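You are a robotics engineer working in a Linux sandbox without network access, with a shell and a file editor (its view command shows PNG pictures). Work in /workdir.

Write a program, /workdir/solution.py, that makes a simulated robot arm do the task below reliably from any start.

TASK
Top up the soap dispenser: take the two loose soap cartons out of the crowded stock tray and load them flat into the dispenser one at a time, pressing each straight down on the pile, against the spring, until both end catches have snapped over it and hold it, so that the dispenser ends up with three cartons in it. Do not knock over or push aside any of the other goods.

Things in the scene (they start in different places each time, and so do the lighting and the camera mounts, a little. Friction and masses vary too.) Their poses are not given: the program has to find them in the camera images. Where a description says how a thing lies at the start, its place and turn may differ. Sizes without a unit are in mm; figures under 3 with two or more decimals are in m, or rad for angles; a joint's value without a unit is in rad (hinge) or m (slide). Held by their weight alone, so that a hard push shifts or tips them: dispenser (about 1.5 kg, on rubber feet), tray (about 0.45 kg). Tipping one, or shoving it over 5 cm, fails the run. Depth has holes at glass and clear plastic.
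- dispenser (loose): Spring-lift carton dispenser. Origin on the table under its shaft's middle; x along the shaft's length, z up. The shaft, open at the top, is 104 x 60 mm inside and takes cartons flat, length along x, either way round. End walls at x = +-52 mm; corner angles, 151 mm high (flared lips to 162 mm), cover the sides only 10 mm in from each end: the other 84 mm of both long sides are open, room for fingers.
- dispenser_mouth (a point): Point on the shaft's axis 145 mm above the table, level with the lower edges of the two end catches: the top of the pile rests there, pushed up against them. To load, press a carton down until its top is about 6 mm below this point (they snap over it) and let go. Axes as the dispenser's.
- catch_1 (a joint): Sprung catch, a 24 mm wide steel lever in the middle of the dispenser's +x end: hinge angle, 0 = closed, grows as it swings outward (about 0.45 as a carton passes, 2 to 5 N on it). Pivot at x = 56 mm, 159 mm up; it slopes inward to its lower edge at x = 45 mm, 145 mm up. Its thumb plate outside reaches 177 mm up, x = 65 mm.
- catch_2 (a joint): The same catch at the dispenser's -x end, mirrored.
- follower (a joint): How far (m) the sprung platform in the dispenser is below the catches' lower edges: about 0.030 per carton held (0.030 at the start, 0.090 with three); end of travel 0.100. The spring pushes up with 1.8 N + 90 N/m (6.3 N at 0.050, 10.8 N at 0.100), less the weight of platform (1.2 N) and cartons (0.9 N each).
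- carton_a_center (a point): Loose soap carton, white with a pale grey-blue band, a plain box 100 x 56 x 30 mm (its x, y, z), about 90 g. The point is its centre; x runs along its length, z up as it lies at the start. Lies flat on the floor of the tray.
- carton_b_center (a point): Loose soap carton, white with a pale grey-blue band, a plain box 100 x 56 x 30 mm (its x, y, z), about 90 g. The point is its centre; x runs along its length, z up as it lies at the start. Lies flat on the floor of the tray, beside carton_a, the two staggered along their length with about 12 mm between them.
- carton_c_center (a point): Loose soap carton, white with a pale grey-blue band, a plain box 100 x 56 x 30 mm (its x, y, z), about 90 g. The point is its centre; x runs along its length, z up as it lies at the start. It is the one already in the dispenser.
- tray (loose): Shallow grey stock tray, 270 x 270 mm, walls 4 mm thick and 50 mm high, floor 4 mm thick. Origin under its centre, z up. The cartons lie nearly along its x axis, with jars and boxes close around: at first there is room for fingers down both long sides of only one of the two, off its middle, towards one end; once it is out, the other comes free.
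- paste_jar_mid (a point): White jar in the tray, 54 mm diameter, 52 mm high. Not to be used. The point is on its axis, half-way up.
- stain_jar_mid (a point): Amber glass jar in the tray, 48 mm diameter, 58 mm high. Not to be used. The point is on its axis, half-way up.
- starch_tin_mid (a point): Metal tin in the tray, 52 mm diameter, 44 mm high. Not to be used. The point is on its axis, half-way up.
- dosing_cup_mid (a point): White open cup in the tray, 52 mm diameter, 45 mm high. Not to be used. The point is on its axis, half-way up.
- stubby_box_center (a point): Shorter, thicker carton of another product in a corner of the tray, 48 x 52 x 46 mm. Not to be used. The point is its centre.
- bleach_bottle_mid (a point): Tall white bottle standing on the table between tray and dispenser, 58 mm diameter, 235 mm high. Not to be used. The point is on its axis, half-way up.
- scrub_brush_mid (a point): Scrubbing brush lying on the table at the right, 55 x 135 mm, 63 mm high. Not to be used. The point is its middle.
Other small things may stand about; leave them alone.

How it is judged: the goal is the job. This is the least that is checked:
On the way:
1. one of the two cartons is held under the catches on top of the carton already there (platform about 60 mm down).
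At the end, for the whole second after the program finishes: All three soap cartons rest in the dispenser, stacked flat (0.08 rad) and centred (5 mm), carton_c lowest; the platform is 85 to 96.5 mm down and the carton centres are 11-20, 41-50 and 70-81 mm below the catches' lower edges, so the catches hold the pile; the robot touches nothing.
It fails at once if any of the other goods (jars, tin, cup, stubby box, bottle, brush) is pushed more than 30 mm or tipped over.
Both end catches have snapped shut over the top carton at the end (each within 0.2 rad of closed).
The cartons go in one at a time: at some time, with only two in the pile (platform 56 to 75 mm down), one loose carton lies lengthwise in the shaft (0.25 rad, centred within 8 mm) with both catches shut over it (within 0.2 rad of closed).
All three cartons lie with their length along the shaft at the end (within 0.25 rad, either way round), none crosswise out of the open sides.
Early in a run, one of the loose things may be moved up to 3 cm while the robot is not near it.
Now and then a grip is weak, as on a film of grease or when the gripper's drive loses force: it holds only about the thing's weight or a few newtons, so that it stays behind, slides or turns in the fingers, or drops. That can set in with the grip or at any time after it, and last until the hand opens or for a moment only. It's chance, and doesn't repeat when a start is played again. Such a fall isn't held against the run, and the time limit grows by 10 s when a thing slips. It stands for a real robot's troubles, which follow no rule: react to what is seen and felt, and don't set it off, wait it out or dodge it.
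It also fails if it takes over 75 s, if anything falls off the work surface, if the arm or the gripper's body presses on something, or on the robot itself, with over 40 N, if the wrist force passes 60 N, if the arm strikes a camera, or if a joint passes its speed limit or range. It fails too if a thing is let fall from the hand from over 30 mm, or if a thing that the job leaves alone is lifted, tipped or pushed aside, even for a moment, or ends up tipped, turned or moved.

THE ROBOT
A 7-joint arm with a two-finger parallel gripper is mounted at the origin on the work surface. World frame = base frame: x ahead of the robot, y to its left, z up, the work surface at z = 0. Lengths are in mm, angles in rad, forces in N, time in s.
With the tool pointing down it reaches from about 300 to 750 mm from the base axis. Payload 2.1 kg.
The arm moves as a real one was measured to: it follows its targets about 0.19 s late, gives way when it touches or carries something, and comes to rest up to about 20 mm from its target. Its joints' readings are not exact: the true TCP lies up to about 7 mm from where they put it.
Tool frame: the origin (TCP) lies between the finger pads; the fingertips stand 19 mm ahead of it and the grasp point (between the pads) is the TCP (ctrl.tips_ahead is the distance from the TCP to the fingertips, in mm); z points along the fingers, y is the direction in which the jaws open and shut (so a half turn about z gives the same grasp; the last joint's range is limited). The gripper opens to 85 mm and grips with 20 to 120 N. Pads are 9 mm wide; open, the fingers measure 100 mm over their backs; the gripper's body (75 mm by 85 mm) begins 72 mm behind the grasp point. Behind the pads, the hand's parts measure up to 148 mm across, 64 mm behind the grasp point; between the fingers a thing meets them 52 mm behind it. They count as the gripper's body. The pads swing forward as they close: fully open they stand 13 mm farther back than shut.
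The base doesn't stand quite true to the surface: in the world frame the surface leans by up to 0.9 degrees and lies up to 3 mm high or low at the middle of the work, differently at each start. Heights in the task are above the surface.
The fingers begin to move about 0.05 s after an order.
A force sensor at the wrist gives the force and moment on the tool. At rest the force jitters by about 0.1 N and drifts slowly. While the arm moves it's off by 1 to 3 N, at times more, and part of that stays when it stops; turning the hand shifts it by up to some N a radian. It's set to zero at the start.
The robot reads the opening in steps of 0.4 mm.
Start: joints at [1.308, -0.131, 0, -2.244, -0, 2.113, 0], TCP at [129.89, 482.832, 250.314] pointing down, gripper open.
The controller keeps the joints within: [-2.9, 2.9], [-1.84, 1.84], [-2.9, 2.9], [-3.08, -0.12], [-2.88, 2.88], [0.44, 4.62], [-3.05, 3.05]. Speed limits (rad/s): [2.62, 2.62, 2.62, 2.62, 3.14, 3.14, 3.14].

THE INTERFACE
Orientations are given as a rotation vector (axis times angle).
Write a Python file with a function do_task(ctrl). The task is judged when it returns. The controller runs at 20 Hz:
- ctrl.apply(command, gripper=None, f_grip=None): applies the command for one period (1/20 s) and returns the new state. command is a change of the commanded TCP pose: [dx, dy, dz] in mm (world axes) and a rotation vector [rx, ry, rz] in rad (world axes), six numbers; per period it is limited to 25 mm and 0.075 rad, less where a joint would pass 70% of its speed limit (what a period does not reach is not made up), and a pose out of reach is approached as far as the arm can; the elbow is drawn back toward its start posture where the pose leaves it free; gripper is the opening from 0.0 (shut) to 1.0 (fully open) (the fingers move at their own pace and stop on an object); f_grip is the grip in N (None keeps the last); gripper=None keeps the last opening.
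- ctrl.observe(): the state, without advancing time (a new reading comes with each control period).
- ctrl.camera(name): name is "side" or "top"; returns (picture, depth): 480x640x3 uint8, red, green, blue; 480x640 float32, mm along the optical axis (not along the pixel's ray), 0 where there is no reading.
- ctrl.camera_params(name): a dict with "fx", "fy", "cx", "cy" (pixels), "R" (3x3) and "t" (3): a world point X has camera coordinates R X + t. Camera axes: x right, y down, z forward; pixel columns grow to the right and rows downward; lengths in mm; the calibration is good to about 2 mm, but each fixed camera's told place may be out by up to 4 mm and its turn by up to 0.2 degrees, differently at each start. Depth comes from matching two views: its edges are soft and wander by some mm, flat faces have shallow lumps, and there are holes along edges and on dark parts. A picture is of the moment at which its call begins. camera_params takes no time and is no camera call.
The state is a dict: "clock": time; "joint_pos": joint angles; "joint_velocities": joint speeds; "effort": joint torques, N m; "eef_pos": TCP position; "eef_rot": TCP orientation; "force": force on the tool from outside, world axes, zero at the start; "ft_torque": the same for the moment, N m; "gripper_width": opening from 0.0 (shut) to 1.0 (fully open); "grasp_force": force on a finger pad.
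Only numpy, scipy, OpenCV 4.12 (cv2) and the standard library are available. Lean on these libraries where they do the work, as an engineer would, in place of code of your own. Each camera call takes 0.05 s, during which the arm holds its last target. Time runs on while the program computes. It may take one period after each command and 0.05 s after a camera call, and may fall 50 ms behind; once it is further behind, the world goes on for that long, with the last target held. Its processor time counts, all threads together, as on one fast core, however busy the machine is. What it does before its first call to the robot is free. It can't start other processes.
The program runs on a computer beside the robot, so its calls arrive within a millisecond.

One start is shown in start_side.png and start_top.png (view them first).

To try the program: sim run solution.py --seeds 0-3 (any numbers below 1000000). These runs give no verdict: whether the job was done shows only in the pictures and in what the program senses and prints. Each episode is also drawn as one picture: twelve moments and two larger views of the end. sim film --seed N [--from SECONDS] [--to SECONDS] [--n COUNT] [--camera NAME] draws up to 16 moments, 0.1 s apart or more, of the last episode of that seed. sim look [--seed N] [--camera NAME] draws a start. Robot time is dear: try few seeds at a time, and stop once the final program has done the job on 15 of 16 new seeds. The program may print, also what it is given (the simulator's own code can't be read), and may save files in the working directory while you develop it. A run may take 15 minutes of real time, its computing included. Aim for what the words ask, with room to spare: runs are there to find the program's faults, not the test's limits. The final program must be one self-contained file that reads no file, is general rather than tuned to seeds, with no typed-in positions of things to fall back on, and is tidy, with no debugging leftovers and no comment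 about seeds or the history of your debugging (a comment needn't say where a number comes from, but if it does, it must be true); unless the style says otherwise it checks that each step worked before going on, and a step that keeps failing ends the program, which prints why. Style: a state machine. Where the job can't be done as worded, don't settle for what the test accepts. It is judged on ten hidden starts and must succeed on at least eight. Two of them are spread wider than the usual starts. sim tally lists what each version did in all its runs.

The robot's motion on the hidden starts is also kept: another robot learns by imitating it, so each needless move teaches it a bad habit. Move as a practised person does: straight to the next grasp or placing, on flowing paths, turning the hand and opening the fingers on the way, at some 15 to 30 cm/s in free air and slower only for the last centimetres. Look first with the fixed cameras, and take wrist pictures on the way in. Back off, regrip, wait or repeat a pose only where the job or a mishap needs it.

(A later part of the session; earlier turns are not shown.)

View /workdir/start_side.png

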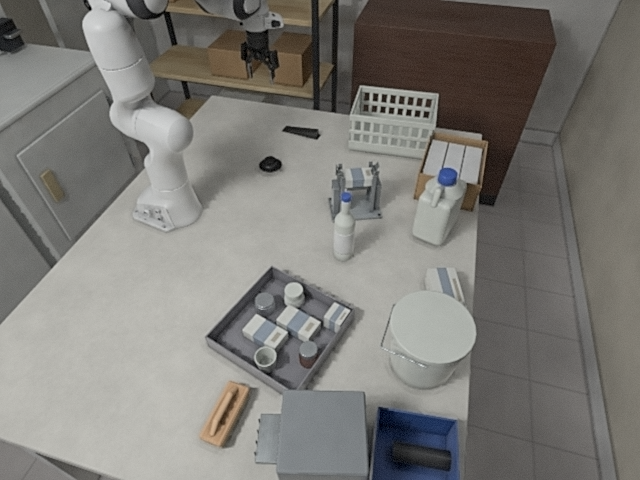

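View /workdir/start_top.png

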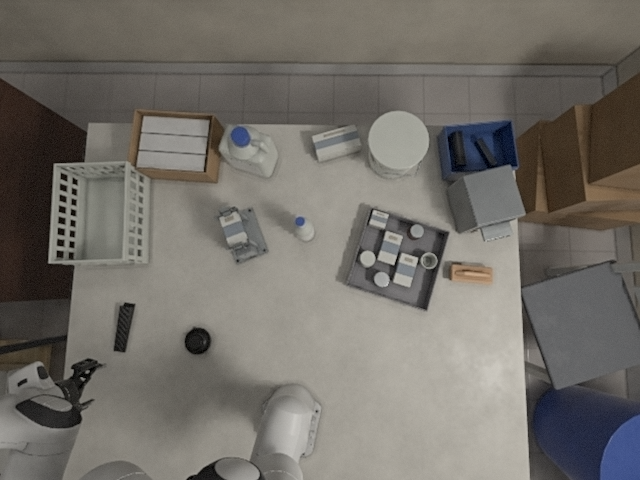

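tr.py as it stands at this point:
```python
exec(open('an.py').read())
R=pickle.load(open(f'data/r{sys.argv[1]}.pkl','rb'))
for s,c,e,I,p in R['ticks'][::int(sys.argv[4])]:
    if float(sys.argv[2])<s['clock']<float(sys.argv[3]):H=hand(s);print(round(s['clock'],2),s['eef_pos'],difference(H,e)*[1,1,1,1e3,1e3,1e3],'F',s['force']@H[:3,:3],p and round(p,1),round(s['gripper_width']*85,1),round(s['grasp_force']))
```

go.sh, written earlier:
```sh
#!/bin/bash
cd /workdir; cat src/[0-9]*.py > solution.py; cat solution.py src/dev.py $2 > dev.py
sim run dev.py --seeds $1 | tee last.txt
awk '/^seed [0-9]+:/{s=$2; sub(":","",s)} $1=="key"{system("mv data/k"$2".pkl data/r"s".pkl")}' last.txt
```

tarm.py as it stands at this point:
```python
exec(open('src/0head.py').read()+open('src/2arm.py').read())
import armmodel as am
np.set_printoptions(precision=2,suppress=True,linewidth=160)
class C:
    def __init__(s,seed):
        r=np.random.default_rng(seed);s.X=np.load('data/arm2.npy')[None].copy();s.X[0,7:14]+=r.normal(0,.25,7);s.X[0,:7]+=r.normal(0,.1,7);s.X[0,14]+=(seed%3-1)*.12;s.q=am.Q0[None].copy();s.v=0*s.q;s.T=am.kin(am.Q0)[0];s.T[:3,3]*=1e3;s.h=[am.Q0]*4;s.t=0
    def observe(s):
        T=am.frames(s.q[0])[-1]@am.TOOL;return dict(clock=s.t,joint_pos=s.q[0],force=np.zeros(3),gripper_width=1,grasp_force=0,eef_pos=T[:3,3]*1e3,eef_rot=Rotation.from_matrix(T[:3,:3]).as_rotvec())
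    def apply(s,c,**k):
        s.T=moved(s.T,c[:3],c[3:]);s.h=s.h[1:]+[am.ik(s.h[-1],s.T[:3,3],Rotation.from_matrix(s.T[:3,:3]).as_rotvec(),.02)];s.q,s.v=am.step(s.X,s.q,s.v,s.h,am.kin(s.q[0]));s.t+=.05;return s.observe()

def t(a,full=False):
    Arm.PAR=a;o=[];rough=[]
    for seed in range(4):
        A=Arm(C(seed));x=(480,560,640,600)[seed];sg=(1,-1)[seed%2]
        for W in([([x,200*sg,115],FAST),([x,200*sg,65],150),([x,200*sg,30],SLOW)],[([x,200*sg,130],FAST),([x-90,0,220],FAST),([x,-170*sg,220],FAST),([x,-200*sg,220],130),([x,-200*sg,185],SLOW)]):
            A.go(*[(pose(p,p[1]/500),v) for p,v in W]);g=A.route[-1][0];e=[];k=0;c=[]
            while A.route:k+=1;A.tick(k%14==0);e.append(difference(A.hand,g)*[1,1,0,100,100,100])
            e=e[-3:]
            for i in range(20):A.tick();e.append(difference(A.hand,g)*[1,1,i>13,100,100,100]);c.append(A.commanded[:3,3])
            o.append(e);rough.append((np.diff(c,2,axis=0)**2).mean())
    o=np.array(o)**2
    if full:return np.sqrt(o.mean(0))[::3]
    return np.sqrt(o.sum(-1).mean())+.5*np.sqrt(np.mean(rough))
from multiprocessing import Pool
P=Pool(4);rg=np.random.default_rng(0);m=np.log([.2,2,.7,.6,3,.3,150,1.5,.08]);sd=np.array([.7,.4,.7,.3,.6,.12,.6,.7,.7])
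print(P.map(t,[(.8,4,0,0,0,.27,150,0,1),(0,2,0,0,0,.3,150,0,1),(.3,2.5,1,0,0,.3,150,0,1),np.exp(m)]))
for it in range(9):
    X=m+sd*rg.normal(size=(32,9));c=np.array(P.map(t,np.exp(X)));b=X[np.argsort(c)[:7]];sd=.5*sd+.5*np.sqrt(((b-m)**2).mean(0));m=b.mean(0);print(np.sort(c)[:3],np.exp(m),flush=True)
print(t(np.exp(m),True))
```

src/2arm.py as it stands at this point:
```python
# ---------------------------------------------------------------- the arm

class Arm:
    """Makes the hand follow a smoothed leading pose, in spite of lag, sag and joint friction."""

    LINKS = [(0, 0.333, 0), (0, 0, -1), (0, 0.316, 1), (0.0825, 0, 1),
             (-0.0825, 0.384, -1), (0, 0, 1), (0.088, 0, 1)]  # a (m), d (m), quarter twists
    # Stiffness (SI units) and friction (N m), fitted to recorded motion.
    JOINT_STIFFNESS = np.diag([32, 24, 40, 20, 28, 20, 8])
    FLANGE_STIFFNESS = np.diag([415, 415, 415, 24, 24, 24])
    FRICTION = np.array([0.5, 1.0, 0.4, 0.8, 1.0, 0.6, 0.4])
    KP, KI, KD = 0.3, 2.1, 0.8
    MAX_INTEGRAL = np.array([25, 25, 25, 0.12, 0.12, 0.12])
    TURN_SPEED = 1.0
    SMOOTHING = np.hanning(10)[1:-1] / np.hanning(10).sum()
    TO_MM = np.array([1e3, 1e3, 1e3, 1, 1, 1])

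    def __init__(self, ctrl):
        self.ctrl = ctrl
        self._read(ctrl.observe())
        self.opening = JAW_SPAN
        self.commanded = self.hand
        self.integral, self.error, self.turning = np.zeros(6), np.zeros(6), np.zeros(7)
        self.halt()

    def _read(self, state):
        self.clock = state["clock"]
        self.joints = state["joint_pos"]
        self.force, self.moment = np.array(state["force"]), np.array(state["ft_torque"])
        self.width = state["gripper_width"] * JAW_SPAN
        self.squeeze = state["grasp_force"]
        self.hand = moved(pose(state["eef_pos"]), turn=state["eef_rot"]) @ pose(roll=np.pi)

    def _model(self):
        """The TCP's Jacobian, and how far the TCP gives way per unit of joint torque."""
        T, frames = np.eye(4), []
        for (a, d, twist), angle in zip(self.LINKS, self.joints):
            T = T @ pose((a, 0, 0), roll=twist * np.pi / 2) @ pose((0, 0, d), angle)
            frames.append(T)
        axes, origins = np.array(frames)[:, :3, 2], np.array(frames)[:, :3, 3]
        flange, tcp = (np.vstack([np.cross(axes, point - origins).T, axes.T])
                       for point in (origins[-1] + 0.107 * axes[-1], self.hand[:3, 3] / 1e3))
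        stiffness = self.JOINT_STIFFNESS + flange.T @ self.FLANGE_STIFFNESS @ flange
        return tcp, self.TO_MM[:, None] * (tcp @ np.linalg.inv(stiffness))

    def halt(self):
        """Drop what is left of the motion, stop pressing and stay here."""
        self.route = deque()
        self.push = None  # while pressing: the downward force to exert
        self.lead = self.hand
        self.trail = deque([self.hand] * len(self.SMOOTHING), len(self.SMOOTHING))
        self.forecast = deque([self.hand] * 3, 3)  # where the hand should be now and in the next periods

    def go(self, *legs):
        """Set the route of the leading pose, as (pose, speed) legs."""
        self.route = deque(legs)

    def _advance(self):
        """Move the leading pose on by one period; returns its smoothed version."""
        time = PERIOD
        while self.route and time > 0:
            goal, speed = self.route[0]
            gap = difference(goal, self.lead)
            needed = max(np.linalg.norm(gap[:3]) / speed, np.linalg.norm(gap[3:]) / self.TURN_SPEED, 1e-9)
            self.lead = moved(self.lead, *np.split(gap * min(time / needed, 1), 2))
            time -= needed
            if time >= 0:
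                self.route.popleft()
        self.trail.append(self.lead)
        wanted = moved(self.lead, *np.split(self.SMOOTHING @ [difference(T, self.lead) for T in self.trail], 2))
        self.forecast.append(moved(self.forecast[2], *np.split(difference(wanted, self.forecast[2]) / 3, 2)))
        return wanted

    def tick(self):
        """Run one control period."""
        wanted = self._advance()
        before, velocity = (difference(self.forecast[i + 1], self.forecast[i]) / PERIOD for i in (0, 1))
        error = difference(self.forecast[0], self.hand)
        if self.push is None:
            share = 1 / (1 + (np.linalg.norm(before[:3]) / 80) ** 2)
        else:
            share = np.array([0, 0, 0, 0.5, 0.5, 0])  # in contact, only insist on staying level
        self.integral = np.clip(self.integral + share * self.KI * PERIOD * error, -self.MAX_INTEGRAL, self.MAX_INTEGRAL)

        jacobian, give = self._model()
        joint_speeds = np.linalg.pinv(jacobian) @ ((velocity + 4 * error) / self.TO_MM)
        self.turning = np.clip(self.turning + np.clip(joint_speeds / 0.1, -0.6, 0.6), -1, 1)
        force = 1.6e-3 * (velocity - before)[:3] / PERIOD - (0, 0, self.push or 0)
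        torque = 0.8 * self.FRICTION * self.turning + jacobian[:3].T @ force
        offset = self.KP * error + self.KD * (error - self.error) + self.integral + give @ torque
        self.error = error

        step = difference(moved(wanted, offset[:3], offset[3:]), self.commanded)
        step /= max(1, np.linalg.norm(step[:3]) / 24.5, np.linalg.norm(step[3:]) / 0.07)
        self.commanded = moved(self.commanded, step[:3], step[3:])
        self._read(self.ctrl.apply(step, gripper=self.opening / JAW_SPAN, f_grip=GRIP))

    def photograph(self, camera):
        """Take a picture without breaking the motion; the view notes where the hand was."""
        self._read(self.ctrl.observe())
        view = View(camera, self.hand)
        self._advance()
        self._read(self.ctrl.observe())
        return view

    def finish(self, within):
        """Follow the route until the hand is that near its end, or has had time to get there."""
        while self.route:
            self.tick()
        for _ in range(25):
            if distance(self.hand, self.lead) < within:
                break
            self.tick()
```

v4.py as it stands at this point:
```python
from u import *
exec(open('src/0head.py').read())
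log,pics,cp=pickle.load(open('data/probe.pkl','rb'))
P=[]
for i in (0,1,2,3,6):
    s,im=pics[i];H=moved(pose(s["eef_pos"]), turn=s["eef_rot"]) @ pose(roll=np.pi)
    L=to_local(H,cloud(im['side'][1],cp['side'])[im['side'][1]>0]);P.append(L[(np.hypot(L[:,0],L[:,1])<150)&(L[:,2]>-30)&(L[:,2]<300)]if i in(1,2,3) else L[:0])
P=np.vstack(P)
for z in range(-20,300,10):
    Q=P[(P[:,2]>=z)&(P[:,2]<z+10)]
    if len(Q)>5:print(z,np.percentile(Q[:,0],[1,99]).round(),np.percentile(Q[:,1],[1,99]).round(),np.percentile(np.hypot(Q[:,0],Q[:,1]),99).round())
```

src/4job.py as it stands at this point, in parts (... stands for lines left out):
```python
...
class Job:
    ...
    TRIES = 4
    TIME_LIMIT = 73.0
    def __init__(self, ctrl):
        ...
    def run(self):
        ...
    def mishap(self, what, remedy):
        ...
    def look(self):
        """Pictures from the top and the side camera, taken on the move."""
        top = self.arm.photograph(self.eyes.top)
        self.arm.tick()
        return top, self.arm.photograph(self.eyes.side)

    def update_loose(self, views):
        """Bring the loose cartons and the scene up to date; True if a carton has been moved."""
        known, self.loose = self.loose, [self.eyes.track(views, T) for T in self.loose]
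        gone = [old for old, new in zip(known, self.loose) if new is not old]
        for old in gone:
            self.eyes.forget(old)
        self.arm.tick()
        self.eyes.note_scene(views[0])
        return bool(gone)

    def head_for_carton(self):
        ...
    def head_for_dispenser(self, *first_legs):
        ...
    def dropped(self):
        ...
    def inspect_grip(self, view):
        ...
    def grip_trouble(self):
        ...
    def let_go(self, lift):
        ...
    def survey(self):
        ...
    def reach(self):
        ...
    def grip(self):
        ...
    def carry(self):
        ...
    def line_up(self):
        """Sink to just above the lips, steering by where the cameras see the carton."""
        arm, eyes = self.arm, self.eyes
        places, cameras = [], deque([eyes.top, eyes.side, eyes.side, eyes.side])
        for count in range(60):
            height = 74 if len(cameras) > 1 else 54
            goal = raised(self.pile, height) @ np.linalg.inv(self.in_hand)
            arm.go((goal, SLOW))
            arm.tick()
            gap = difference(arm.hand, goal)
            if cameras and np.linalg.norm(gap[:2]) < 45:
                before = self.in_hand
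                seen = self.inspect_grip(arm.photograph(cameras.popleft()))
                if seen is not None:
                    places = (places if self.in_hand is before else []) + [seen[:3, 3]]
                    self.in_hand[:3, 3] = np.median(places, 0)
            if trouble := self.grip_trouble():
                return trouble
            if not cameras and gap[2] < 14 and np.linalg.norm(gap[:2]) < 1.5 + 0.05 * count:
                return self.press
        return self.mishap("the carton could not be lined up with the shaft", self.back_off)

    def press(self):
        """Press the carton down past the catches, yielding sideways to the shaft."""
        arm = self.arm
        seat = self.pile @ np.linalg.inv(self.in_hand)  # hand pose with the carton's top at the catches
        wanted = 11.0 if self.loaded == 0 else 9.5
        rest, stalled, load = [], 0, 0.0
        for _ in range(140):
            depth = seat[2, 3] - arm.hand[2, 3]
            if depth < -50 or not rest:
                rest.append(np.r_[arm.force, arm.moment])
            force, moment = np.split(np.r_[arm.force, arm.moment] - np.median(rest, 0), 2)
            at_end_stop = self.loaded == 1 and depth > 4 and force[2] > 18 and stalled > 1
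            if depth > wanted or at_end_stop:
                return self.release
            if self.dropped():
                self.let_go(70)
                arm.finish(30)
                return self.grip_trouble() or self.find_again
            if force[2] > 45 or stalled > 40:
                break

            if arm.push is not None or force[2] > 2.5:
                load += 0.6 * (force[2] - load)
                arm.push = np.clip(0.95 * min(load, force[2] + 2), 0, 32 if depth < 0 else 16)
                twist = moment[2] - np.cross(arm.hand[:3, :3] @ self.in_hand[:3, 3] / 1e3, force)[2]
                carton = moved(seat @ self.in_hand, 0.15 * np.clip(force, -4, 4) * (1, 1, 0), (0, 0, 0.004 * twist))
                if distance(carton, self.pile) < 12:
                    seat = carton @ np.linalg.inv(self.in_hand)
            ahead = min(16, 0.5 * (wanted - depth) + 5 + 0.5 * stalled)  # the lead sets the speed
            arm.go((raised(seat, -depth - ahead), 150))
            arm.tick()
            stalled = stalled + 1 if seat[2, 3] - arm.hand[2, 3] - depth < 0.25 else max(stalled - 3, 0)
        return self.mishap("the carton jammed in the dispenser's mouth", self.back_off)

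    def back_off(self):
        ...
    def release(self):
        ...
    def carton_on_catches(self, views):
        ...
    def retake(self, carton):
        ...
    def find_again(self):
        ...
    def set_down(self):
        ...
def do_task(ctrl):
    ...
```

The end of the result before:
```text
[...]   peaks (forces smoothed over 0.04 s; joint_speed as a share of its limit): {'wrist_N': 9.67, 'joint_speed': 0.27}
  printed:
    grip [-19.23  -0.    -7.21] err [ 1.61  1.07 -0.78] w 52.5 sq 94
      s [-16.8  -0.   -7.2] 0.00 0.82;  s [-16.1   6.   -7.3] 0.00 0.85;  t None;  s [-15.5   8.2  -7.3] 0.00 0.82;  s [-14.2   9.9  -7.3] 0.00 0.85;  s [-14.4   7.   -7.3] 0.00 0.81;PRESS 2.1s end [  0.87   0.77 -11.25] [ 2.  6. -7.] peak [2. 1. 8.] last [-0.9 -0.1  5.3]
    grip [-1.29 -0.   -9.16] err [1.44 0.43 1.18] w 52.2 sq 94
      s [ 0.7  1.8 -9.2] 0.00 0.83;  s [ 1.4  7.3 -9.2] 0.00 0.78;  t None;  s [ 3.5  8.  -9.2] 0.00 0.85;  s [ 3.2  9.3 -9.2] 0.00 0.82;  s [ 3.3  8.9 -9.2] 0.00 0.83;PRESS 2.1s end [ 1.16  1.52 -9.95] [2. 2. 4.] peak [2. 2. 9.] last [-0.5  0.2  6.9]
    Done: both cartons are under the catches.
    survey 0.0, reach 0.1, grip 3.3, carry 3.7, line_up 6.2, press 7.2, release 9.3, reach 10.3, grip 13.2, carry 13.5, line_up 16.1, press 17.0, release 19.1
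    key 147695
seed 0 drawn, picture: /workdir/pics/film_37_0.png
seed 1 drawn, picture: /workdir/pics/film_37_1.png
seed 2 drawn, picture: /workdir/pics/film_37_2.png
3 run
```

```bash
cd /workdir; cat > chk.py <<'E'
exec(open('an.py').read())
o=[];pl=[]
for sd in range(int(sys.argv[1]),int(sys.argv[2])+1):
    R,E,view=rec(sd)
    for name,d,k,p in R['marks']:
        if name=='release':
            v=view(p+1);im=crop(v.im,E.side,d['pile'][:3,3],34,240);cv2.putText(im,str(sd),(5,20),0,.7,(0,0,255),2);o.append(im)
            print(sd,'sight',[(round(float(w.in_sight(d['pile'])),2),round(float(w.likeness(d['pile'])),2)) for w in(view(p),v)],end=' ')
    t=np.array([x[0]['clock'] for x in R['ticks']]);P=np.array([x[0]['eef_pos'] for x in R['ticks']]);g=np.diff(t);print('gaps',[(round(float(t[i]),1),round(float(g[i]),2)) for i in np.nonzero(g>.11)[0]])
    im=np.full((240,1920,3),255,np.uint8);sp=np.linalg.norm(np.diff(P,axis=0),axis=1)/g
    for y,c in((sp*.7,(0,0,0)),(P[1:,2]*.7,(255,0,0)),(np.array([x[0]['force'][2] for x in R['ticks']])[1:]*6+20,(0,0,255))):cv2.polylines(im,[np.c_[t[1:]*70,238-y].astype(int)],False,c)
    pl.append(im)
sheet(o,8);sheet(pl[:4],1,'b.png')
E
python3 chk.py 0 2; python3 tr.py 1 6.5 10.8 2
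```

View /workdir/a.png

View /workdir/b.png

```text
0 sight [(0.0, 0.0), (0.93, 0.89)] 0 sight [(0.0, 0.0), (0.93, 0.84)] gaps [(0.1, 0.2)]
1 sight [(0.7, 0.9), (0.73, 0.9)] 1 sight [(0.4, 0.86), (0.77, 0.88)] gaps [(0.1, 0.18)]
2 sight [(0.0, 0.0), (0.77, 0.9)] 2 sight [(0.0, 0.0), (0.82, 0.87)] gaps [(0.1, 0.19)]
6.58 [614.   36.9 190.7] [-4.9 -6.8 -0.6  9.8  0.8 -7.1] F [-1.   0.3  0.5] None 52.5 93
6.68 [623.2  66.7 201. ] [-3.4 -1.7  2.7  9.7 -2.1 -4.7] F [-1.5  0.  -0.1] None 52.5 93
6.78 [629.2  92.2 206.9] [-4.2 -1.4  3.1  8.8 -1.5 -2.8] F [-1.   1.5 -0.9] None 52.5 93
6.88 [634.2 115.4 210.2] [-4.8 -3.1  2.   8.3  0.7  1. ] F [-0.  -0.  -1.2] None 52.5 93
6.98 [639.5 137.9 213.1] [-4.1 -2.5  1.4  7.4  1.5  4.5] F [-0.6  0.2 -0.8] None 52.5 93
7.18 [646.9 170.1 215.1] [-1.6  4.4  2.9  3.5  0.8  6.8] F [-0.1  1.9 -0.9] None 52.5 93
7.38 [649.1 172.1 209. ] [-0.3  2.9 -0.6  1.   6.3  2.6] F [-0.9  0.2 -0.9] None 52.5 93
7.48 [649.4 170.  207.5] [ 0.   1.8 -0.5  0.2  8.3 -0.7] F [-0.5  0.4 -0.8] None 52.5 93
7.58 [651.  169.1 207.1] [ 1.6  1.8  2.8  1.3  3.3 -2.8] F [-0.4  0.3  0.1] None 52.5 93
7.68 [651.8 168.4 204.2] [ 2.2  1.8  4.8  2.3 -1.3 -4.1] F [-0.6 -0.5  0.4] None 52.5 93
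7.78 [651.1 167.3 197.8] [ 1.4  1.2  3.1  1.7 -0.2 -5.4] F [-1.1 -0.3 -0. ] None 52.5 93
7.88 [651.  166.6 191.2] [ 1.2  0.7 -0.5  1.3  1.4 -5.9] F [-0.3  0.2 -1.2] None 52.5 93
7.98 [651.3 166.1 187.1] [ 1.5  0.4 -2.   1.1  1.7 -4.5] F [-0.3 -0.  -0.4] None 52.5 93
8.08 [651.5 165.8 185.2] [ 1.7  0.2 -0.   1.1  1.1 -3.7] F [-0.3  0.4 -0. ] None 52.5 93
8.18 [651.4 165.7 182.5] [ 1.6  0.1  2.4  1.5 -0.6 -3.3] F [-0.1  0.1 -0.2] None 52.5 93
8.28 [651.  165.6 177.3] [ 1.2 -0.   1.9  1.7 -1.  -2.9] F [-0.8  0.7 -0.1] None 52.5 93
8.38 [651.4 165.7 172.2] [ 1.6  0.1  0.5  2.2 -2.6 -2.6] F [1.1 1.2 3.6] None 52.5 94
8.48 [651.9 165.8 171.7] [ 2.   0.2  3.4  2.5 -3.7 -2.6] F [-0.4  1.5  4.4] 3.4 52.5 94
8.58 [651.8 165.8 170.9] [ 1.9  0.1  6.6  2.7 -4.3 -2.6] F [-0.3  1.1  7.4] 5.7 52.5 94
8.68 [651.7 165.9 168.1] [ 1.8  0.1  7.6  3.  -5.3 -2.4] F [-0.1  1.9 12.7] 8.4 52.5 95
8.78 [651.7 165.9 166.6] [ 1.8 -0.1  8.8  2.9 -4.9 -2.2] F [-0.1  1.8 16. ] 13.4 52.5 95
8.88 [651.5 166.  163.9] [ 1.8 -0.3  8.1  2.7 -3.7 -1.9] F [ 1.3  2.  10.3] 16.5 52.5 93
8.98 [651.6 166.2 154.4] [ 2.  -0.4  0.6  2.6 -2.4 -8. ] F [-0.   1.1 12.5] 12.9 52.5 93
9.08 [651.6 166.3 147.7] [ 2.1 -0.7 -4.   1.9  0.5 -8.5] F [ 0.1  0.4 10.8] 11.4 52.5 93
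9.18 [651.6 166.3 145.6] [ 2.2 -1.  -2.7  1.5  1.4 -6.4] F [-0.3  0.5 10.3] 10.7 52.5 94
9.28 [651.5 166.3 143.9] [ 2.1 -1.3  0.9  0.9 -0.1 -4. ] F [-0.2  0.5  9.3] 10.2 52.5 94
9.38 [651.4 166.4 138.7] [ 2.  -1.3  1.3  0.  -1.9 -0.3] F [-1.   0.2  8.4] 9.3 52.5 94
9.48 [651.4 166.3 131.9] [ 1.9 -1.4 -1.5 -0.9 -1.6  3.6] F [-0.4 -0.2  5.8] 8.5 52.5 94
9.58 [651.4 166.4 125.9] [ 1.9 -1.4 -4.7 -1.6 -0.3  6.7] F [0.1 0.7 5.5] 5.9 52.5 94
9.68 [651.4 166.4 123.6] [ 1.9 -1.4 -4.4 -2.   0.5  8. ] F [-0.4  0.1  5. ] 5.3 52.5 94
9.78 [651.5 166.3 123.7] [ 0.1 -0.1  0.  -0.  -0.2 -1. ] F [-1.2  0.5  5.2] None 52.5 94
9.88 [651.7 166.  123.7] [ 0.3 -0.4 -0.1 -0.1 -0.8 -1.5] F [-0.6  0.2  0.1] None 65.7 0
9.98 [651.8 165.6 123.6] [ 0.4 -0.8 -1.8 -0.4 -0.9 -2. ] F [-0.5  0.4  0. ] None 80.8 0
10.08 [652.1 165.7 124.4] [ 0.7 -0.7 -7.6 -0.2 -1.9 -2. ] F [ 0.  -0.1 -0.9] None 84.8 0
10.18 [652.  165.6 131.2] [  0.6  -0.8 -13.5  -1.1   1.1  -2.1] F [-0.2  0.7 -0.9] None 84.8 0
10.28 [653.3 165.7 148.2] [  1.9  -0.7 -13.1  -2.    3.3  -2.5] F [ 0.3 -1.  -0.8] None 84.8 0
10.38 [654.9 166.  171.5] [ 3.7  0.3 -7.7 -1.6 -0.1 -2.2] F [ 0.3 -0.3  0.3] None 84.8 0
10.48 [654.1 164.9 193.4] [ 4.2  4.  -0.7 -1.9 -2.6  0.8] F [ 1.  -0.   1.6] None 84.8 0
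10.63 [651.1 150.2 210.9] [ 7.4 10.7  7.2 -6.8 -4.5 10. ] F [0.4 0.9 0.8] None 84.8 0
10.78 [644.1 117.2 207.3] [ 10.1  10.7   4.7 -14.5   8.7  16.8] F [ 1.4  2.4 -0.1] None 84.8 0
```

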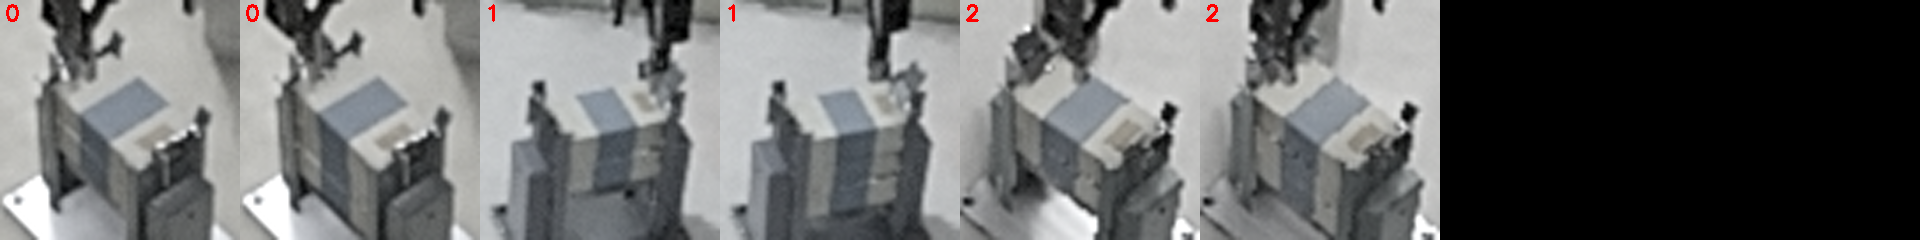

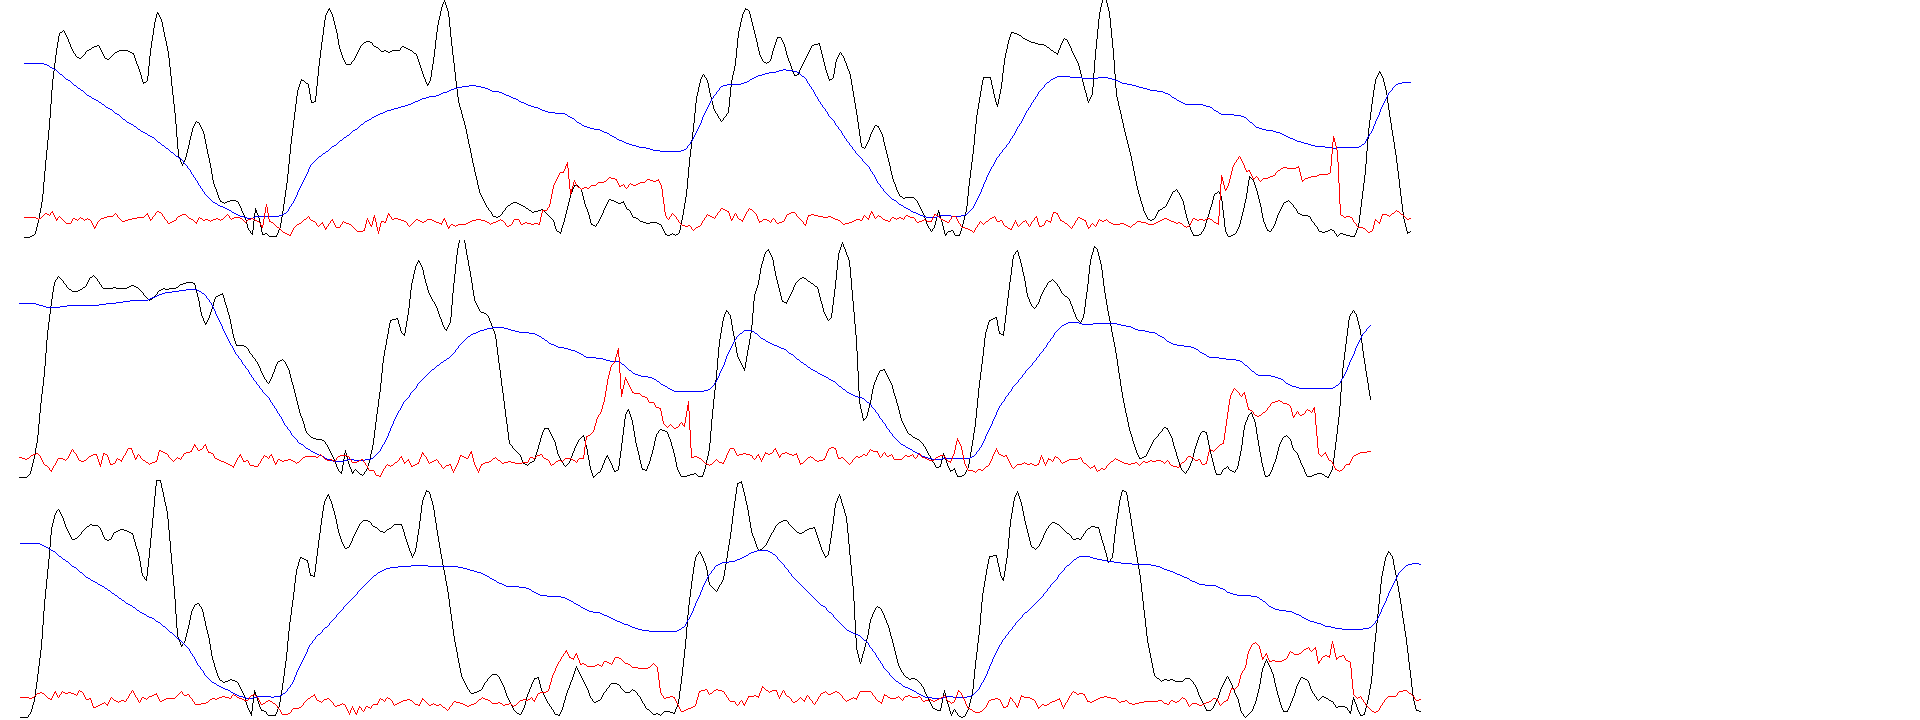

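```bash
cd /workdir; python3 - <<'E'
def sub(f,*ps):
    s=open(f).read()
    for a,b in ps:
        assert a in s,a
        s=s.replace(a,b)
    open(f,'w').write(s)
sub('src/2arm.py',("np.hanning(10)[1:-1] / np.hanning(10).sum()","np.hanning(13)[1:-1] / np.hanning(13).sum()"),
('''    def tick(self):
        """Run one control period."""''','''    def tick(self, ahead=0.0):
        """Run one control period, aiming that many periods further along the motion."""'''),
("        self.error = error\n","        offset += ahead * PERIOD * velocity\n        self.error = error\n"),
('''        self._read(self.ctrl.observe())
        view = View(camera, self.hand)
        self._advance()
        self._read(self.ctrl.observe())
''','''        self.tick(ahead=0.5)  # this target is held for two periods
        view = View(camera, self.hand)
        self._advance()
        self.error = difference(self.forecast[0], self.hand)
        self._read(self.ctrl.observe())
'''))
sub('src/0head.py',("270.0","260.0"))
sub('src/4job.py',('''        top = self.arm.photograph(self.eyes.top)
        self.arm.tick()
        return top, self''','''        return self.arm.photograph(self.eyes.top), self'''),("11.0 if self.loaded == 0 else 9.5","10.0 if self.loaded == 0 else 9.0"),("min(16, 0.5","min(18, 0.5"),
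('''            arm.tick()
            gap = difference(arm.hand, goal)
''','''            gap = difference(arm.hand, goal)
'''),('''np.median(places, 0)
''','''np.median(places, 0)
            else:
                arm.tick()
'''),("< 45:","< 35:"),("height = 74 if len(cameras) > 1 else 54","height = 74 if len(cameras) > 1 else 50"))
E
cat > sub.py <<'E'
def sub(f,*ps):
    s=open(f).read()
    for a,b in ps:
        assert a in s,a
        s=s.replace(a,b)
    open(f,'w').write(s)
E
./go.sh 3-11 | grep -v -e drawn -e key -e printed; python3 chk.py 3 11
```

View /workdir/a.png

```text
seed 3: ran (23.67 s, 0.57 s of it while the program computed)
  peaks (forces smoothed over 0.04 s; joint_speed as a share of its limit): {'wrist_N': 13.99, 'joint_speed': 0.29}
    grip [-21.99   0.    -6.8 ] err [ 1.93 -1.78 -1.11] w 52.2 sq 94
      s [-22.3   6.7  -6.8] 0.00 0.87;  s [-22.9   3.7  -6.8] 0.00 0.80;  t [-24.7  -0.1  -6.8] 0.00 0.98;  s [-24.1   0.3  -6.8] 0.00 0.88;  s [-24.4   0.2  -6.8] 0.00 0.74;  s [-24.5   0.9  -6.8] 0.00 0.76;PRESS 2.2s end [ -0.73  -0.96 -10.54] [ 1. -3.  1.] peak [4. 2. 8.] last [ 0.  -0.4  5.2]
    grip [-0.84  0.   -8.35] err [ 0.66 -2.31  0.36] w 52.2 sq 94
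      s [ 0.2  7.7 -8.4] 0.00 0.88;  s [-0.8  3.4 -8.4] 0.00 0.87;  t [-3.   0.6 -8.3] 0.00 0.78;  s [-1.9  3.1 -8.3] 0.00 0.74;  s [-2.1 -0.4 -8.3] 0.00 0.72;  s [-2.1  0.4 -8.3] 0.00 0.73;PRESS 2.1s end [-0.14 -0.93 -9.12] [ 0. -4. -6.] peak [ 4.  3. 18.] last [-1.8 -1.7 18.1]
    Done: both cartons are under the catches.
    survey 0.0, reach 0.2, grip 4.3, carry 4.6, line_up 7.0, press 8.2, release 10.3, reach 11.5, grip 14.4, carry 14.8, line_up 17.4, press 18.6, release 20.7
seed 4: ran (21.04 s, 0.54 s of it while the program computed)
  peaks (forces smoothed over 0.04 s; joint_speed as a share of its limit): {'wrist_N': 12.55, 'joint_speed': 0.2}
    grip [-20.01  -0.    -7.91] err [ 2.45  1.46 -0.09] w 52.2 sq 94
      s [-20.3   2.5  -7.9] 0.00 0.79;  s [-19.    2.6  -7.9] 0.00 0.83;  t None;  s [-16.8   4.2  -7.8] 0.00 0.75;  s [-16.4   4.6  -7.8] 0.00 0.69;  s [-16.8   3.9  -7.9] 0.00 0.77;PRESS 2.1s end [ -0.77   2.16 -10.14] [-1.  0. -1.] peak [1. 2. 8.] last [0.6 0.7 5.6]
    grip [-1.   -0.   -9.31] err [1.12 0.32 1.31] w 52.2 sq 94
      s [-0.4  1.9 -9.3] 0.00 0.83;  s [ 0.6  2.8 -9.3] 0.00 0.71;  t None;  s [ 2.5  3.8 -9.3] 0.00 0.79;  s [ 2.8  2.9 -9.3] 0.00 0.79;  s [ 3.   3.7 -9.3] 0.00 0.79;PRESS 2.1s end [ 1.45  0.4  -9.18] [ 2. -0.  0.] peak [2. 2. 9.] last [-0.4 -0.   7.6]
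    Done: both cartons are under the catches.
    survey 0.0, reach 0.2, grip 3.9, carry 4.2, line_up 6.2, press 7.3, release 9.4, reach 10.6, grip 12.7, carry 13.0, line_up 14.8, press 15.9, release 18.1
seed 5: ran (27.49 s, 0.74 s of it while the program computed)
  peaks (forces smoothed over 0.04 s; joint_speed as a share of its limit): {'wrist_N': 16.31, 'joint_speed': 0.29}
    grip [-20.54   0.    -8.25] err [ 2.59 -0.26  0.41] w 52.2 sq 94
      s None;6.0 s: the carton slipped out of the fingers
    grip [-19.96   0.    -9.39] err [ 2.14 -0.77  1.47] w 52.2 sq 94
      s [-16.1   3.5  -9.5] 0.00 0.87;  s [-21.2   4.9  -9.5] 0.00 0.87;  t [-21.8   1.6  -9.4] 0.00 0.88;  s [-24.4   7.1  -9.5] 0.00 0.86;  s [-24.5   7.1  -9.5] 0.00 0.85;  s [-24.6   8.5  -9.5] 0.00 0.84;PRESS 2.2s end [ -1.64   5.83 -10.39] [-1. -3. -8.] peak [ 2.  4. 16.] last [ 1.4 -0.7  5.7]
    grip [-19.03   0.    -9.86] err [ 1.09 -0.42  1.95] w 52.2 sq 94
      s [-17.4   2.2  -9.9] 0.00 0.83;  s [-20.    5.7 -10. ] 0.00 0.78;  t [-21.6   0.8  -9.9] 0.00 0.91;  s [-22.6   4.2  -9.9] 0.00 0.84;  s [-22.7   5.6 -10. ] 0.00 0.83;  s [-23.    5.4  -9.9] 0.00 0.88;PRESS 2.3s end [-1.25  3.45 -9.87] [  0.  -7. -13.] peak [ 2.  3. 15.] last [ 2.2 -0.8  7.1]
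    Done: both cartons are under the catches.
    survey 0.0, reach 0.2, grip 4.9, carry 5.2, find_again 6.0, reach 6.7, grip 8.4, carry 8.7, line_up 10.8, press 11.9, release 14.2, reach 15.3, grip 17.9, carry 18.3, line_up 20.6, press 21.8, release 24.1
seed 6: ran (24.64 s, 0.54 s of it while the program computed)
  peaks (forces smoothed over 0.04 s; joint_speed as a share of its limit): {'wrist_N': 10.71, 'joint_speed': 0.32}
    grip [-27.13  -0.    -8.02] err [1.82 1.42 0.  ] w 52.5 sq 94
      s [-24.8   5.   -8. ] 0.00 0.74;  s [-21.6   7.4  -8. ] 0.00 0.84;  t None;  s [-25.8   4.2  -8. ] 0.00 0.63;  s [-17.5   5.   -7.9] 0.00 0.86;  s [-17.3   5.2  -7.9] 0.00 0.87;PRESS 2.3s end [  0.09  -0.6  -10.97] [ 3.  1. -2.] peak [ 2.  2. 12.] last [ 0.3 -0.8  5.4]
    grip [15.42 -0.   -9.04] err [0.95 0.85 0.96] w 52.2 sq 94
      s None;  s [21.1  6.8 -9.1] 0.00 0.87;  t None;  s [23.4  8.3 -9. ] 0.00 0.90;  s [23.4  7.8 -9. ] 0.00 0.92;  s [23.4  7.9 -9. ] 0.00 0.91;PRESS 2.2s end [ 0.61  0.57 -9.27] [ 1. -4.  3.] peak [ 2.  2. 11.] last [ 0.4 -0.8  7.3]
    Done: both cartons are under the catches.
    survey 0.0, reach 0.2, grip 3.6, carry 4.0, line_up 7.0, press 8.5, release 10.8, reach 12.0, grip 14.9, carry 15.3, line_up 17.9, press 19.2, release 21.4
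seed 7: ran (24.51 s, 0.56 s of it while the program computed)
  peaks (forces smoothed over 0.04 s; joint_speed as a share of its limit): {'wrist_N': 29.61, 'joint_speed': 0.38}
    grip [-17.52   0.    -6.87] err [ 2.36 -1.13 -1.05] w 52.2 sq 94
      s [-17.1   3.6  -6.9] 0.00 0.94;  s [-21.6   1.9  -6.9] 0.00 0.76;  t [-23.1  -0.3  -6.8] 0.00 0.69;  s [-23.1  -1.6  -6.8] 0.00 0.75;  s [-23.4  -0.4  -6.8] 0.00 0.78;  s [-23.5  -1.   -6.8] 0.00 0.79;PRESS 2.2s end [ -1.36   1.11 -10.97] [ 2. -2.  1.] peak [3. 1. 9.] last [-0.3 -0.4  5.2]
    grip [-1.64  0.   -8.97] err [ 2.51 -1.05  0.97] w 52.2 sq 94
      s [-0.4  2.6 -9. ] 0.00 0.88;  s [-5.   0.6 -8.9] 0.00 0.79;  t None;  s [-6.6 -2.  -8.9] 0.00 0.76;  s [-6.5 -1.9 -4.6] 0.14 0.77;  s [-6.8 -1.6 -4.6] 0.14 0.77;PRESS 2.8s end [ 0.57  0.96 -4.07] [ 3. -8.  0.] peak [ 5.  3. 29.] last [-4.8 -2.6 29.2]
    Done: both cartons are under the catches.
    survey 0.0, reach 0.2, grip 4.3, carry 4.7, line_up 6.9, press 8.0, release 10.2, reach 11.3, grip 14.1, carry 14.5, line_up 17.0, press 18.3, release 21.1
seed 8: ran (23.52 s, 0.68 s of it while the program computed)
  peaks (forces smoothed over 0.04 s; joint_speed as a share of its limit): {'wrist_N': 16.57, 'joint_speed': 0.34}
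    2.8 s: a carton has been moved
    3.1 s: a carton has been moved
    grip [16.33 -0.   -8.16] err [ 1.62 -0.39  0.12] w 52.2 sq 94
      s None;  s [19.9 -3.8 -8.1] 0.00 0.82;  t [21.2  5.  -8.2] 0.00 0.80;  s [21.3  3.7 -8.2] 0.00 0.93;  s [22.   5.  -8.2] 0.00 0.92;  s [22.2 -0.1 -8.2] 0.00 0.90;PRESS 1.8s end [ -0.64   1.88 -10.16] [-3. -0. -4.] peak [ 5.  3. 17.] last [0.5 1.  5.2]
    grip [-1.37 -0.   -8.72] err [1.6  0.57 0.72] w 51.8 sq 94
      s [-0.1 -0.8 -8.7] 0.00 0.86;  s [ 2.8  2.6 -8.7] 0.00 0.85;  t None;  s [ 5.1  0.4 -8.7] 0.00 0.78;  s [ 5.4 -1.3 -8.7] 0.00 0.79;  s [ 3.8  0.  -8.7] 0.00 0.84;PRESS 2.2s end [ 1.08 -1.24 -9.72] [-4.  2.  4.] peak [ 3.  2. 12.] last [-0.7  0.4  7.6]
    Done: both cartons are under the catches.
    survey 0.0, reach 0.2, reach 2.8, reach 3.1, grip 4.8, carry 5.2, line_up 7.3, press 8.6, release 10.4, reach 11.6, grip 14.3, carry 14.7, line_up 17.1, press 18.4, release 20.6
seed 9: ran (24.92 s, 0.52 s of it while the program computed)
  peaks (forces smoothed over 0.04 s; joint_speed as a share of its limit): {'wrist_N': 19.54, 'joint_speed': 0.28}
    grip [-24.32   0.    -7.81] err [ 2.54 -0.41  0.03] w 52.2 sq 94
      s [-21.3   1.8  -7.8] 0.00 0.90;  s [-24.4   2.1  -7.8] 0.00 0.81;  t [-26.2   2.1  -7.8] 0.00 0.94;  s [-26.7   5.2  -7.8] 0.00 0.88;  s [-25.1  12.8  -7.8] 0.00 0.88;  s [-26.9   5.7  -7.8] 0.00 0.85;PRESS 1.8s end [ -0.03   2.59 -10.42] [-1. -2. -0.] peak [ 2.  2. 13.] last [-0.3 -0.5  4.6]
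    grip [-1.57  0.   -9.36] err [ 1.85 -0.8   1.37] w 52.2 sq 94
      s [ 3.8  3.9 -9.3] 0.00 0.71;  s [-2.5 -1.3 -9.4] 0.00 0.57;  t [-6.   2.3 -9.4] 0.00 0.92;  s [-4.  -0.9 -9.4] 0.00 0.65;  s [-4.1 -3.6 -9.4] 0.00 0.71;  s [-4.   5.8 -9.4] 0.00 0.66;PRESS 2.0s end [-1.07 -1.97 -6.21] [-1. -4.  1.] peak [ 4.  3. 18.] last [-1.6 -0.  17.1]
    Done: both cartons are under the catches.
    survey 0.0, reach 0.2, grip 5.0, carry 5.4, line_up 8.0, press 9.1, release 10.9, reach 12.1, grip 15.2, carry 15.6, line_up 18.5, press 19.6, release 21.6
seed 10: ran (23.15 s, 0.55 s of it while the program computed)
  peaks (forces smoothed over 0.04 s; joint_speed as a share of its limit): {'wrist_N': 13.36, 'joint_speed': 0.18}
    grip [14.86  0.   -7.54] err [ 1.13 -0.52 -0.52] w 52.5 sq 94
      s [16.7  6.4 -7.6] 0.00 0.87;  s [17.7  5.8 -7.5] 0.00 0.83;  t None;  s [18.6  5.9 -7.6] 0.00 0.72;  s [17.8  6.2 -3.6] 0.13 0.84;  s [17.8  5.9 -3.6] 0.13 0.80;PRESS 2.4s end [  1.34   0.65 -10.89] [-0.  3.  6.] peak [ 2.  1. 10.] last [ 0.2 -0.1  6.8]
    grip [-0.89  0.   -9.43] err [ 0.85 -0.49  1.42] w 52.2 sq 94
      s [ 0.4  7.4 -9.5] 0.00 0.73;  s [ 1.2  7.  -9.4] 0.00 0.73;  t None;  s [ 2.3  6.7 -9.4] 0.00 0.70;  s [ 2.2  6.5 -9.4] 0.00 0.63;  s [ 2.3  6.6 -9.4] 0.00 0.71;PRESS 2.2s end [-1.32 -0.06 -9.01] [ 1. -5. -1.] peak [ 3.  1. 12.] last [-1.8  1.2 12.2]
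    Done: both cartons are under the catches.
    survey 0.0, reach 0.2, grip 3.7, carry 4.0, line_up 6.3, press 7.6, release 10.0, reach 11.2, grip 13.8, carry 14.2, line_up 16.6, press 17.7, release 19.9
seed 11: ran (24.05 s, 0.55 s of it while the program computed)
  peaks (forces smoothed over 0.04 s; joint_speed as a share of its limit): {'wrist_N': 11.75, 'joint_speed': 0.23}
    grip [-21.98  -0.    -7.08] err [ 1.84  0.92 -0.88] w 51.8 sq 94
      s [-20.    1.7  -7.1] 0.00 0.84;  s [-18.1   7.4  -7.1] 0.00 0.78;  t None;  s [-15.8   4.9  -7.1] 0.00 0.92;  s [-15.6   4.3  -7.1] 0.00 0.86;  s [-15.2   4.2  -7.1] 0.00 0.89;PRESS 2.1s end [ -0.08   0.23 -10.28] [ 1. -3. -1.] peak [2. 2. 6.] last [-1.3 -0.1  5.9]
    grip [-1.39 -0.   -8.24] err [0.95 2.49 0.25] w 51.8 sq 94
      s [ 3.6  0.6 -8.2] 0.00 0.81;  s [ 3.4  6.5 -8.3] 0.00 0.78;  t None;  s [ 4.9  2.3 -8.3] 0.00 0.89;  s [ 4.9  1.2 -8.3] 0.00 0.86;  s [ 5.4  2.3 -8.3] 0.00 0.89;PRESS 2.1s end [-0.15 -0.66 -9.  ] [-0. -0. -2.] peak [ 3.  2. 11.] last [-0.4  0.4  7.6]
    Done: both cartons are under the catches.
    survey 0.0, reach 0.2, grip 3.0, carry 3.4, line_up 6.6, press 7.8, release 9.9, reach 11.1, grip 14.2, carry 14.6, line_up 17.5, press 18.6, release 20.8
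9 run
3 sight [(0.72, 0.93), (0.77, 0.95)] 3 sight [(0.57, 0.95), (0.78, 0.87)] gaps [(0.1, 0.18)]
4 sight [(0.0, 0.0), (0.82, 0.83)] 4 sight [(0.0, 0.0), (0.83, 0.89)] gaps [(0.1, 0.2)]
5 sight [(0.52, 0.92), (0.68, 0.86)] 5 sight [(0.5, 0.93), (0.7, 0.82)] gaps [(0.1, 0.19), (6.6, 0.2)]
6 sight [(0.0, 0.0), (0.88, 0.93)] 6 sight [(0.02, 0.0), (0.82, 0.88)] gaps [(0.1, 0.2)]
7 sight [(0.42, 0.97), (0.63, 0.87)] 7 sight [(0.48, 0.81), (0.72, 0.83)] gaps [(0.1, 0.22)]
8 sight [(0.05, 0.0), (0.78, 0.89)] 8 sight [(0.07, 0.0), (0.78, 0.95)] gaps [(0.1, 0.2), (3.0, 0.15)]
9 sight [(0.9, 0.94), (0.75, 0.87)] 9 sight [(0.67, 0.95), (0.85, 0.91)] gaps [(0.1, 0.2)]
10 sight [(0.0, 0.0), (0.85, 0.88)] 10 sight [(0.0, 0.0), (0.88, 0.88)] gaps [(0.1, 0.18), (2.7, 0.15)]
11 sight [(0.0, 0.0), (0.88, 0.88)] 11 sight [(0.0, 0.0), (0.98, 0.95)] gaps [(0.1, 0.22)]
```

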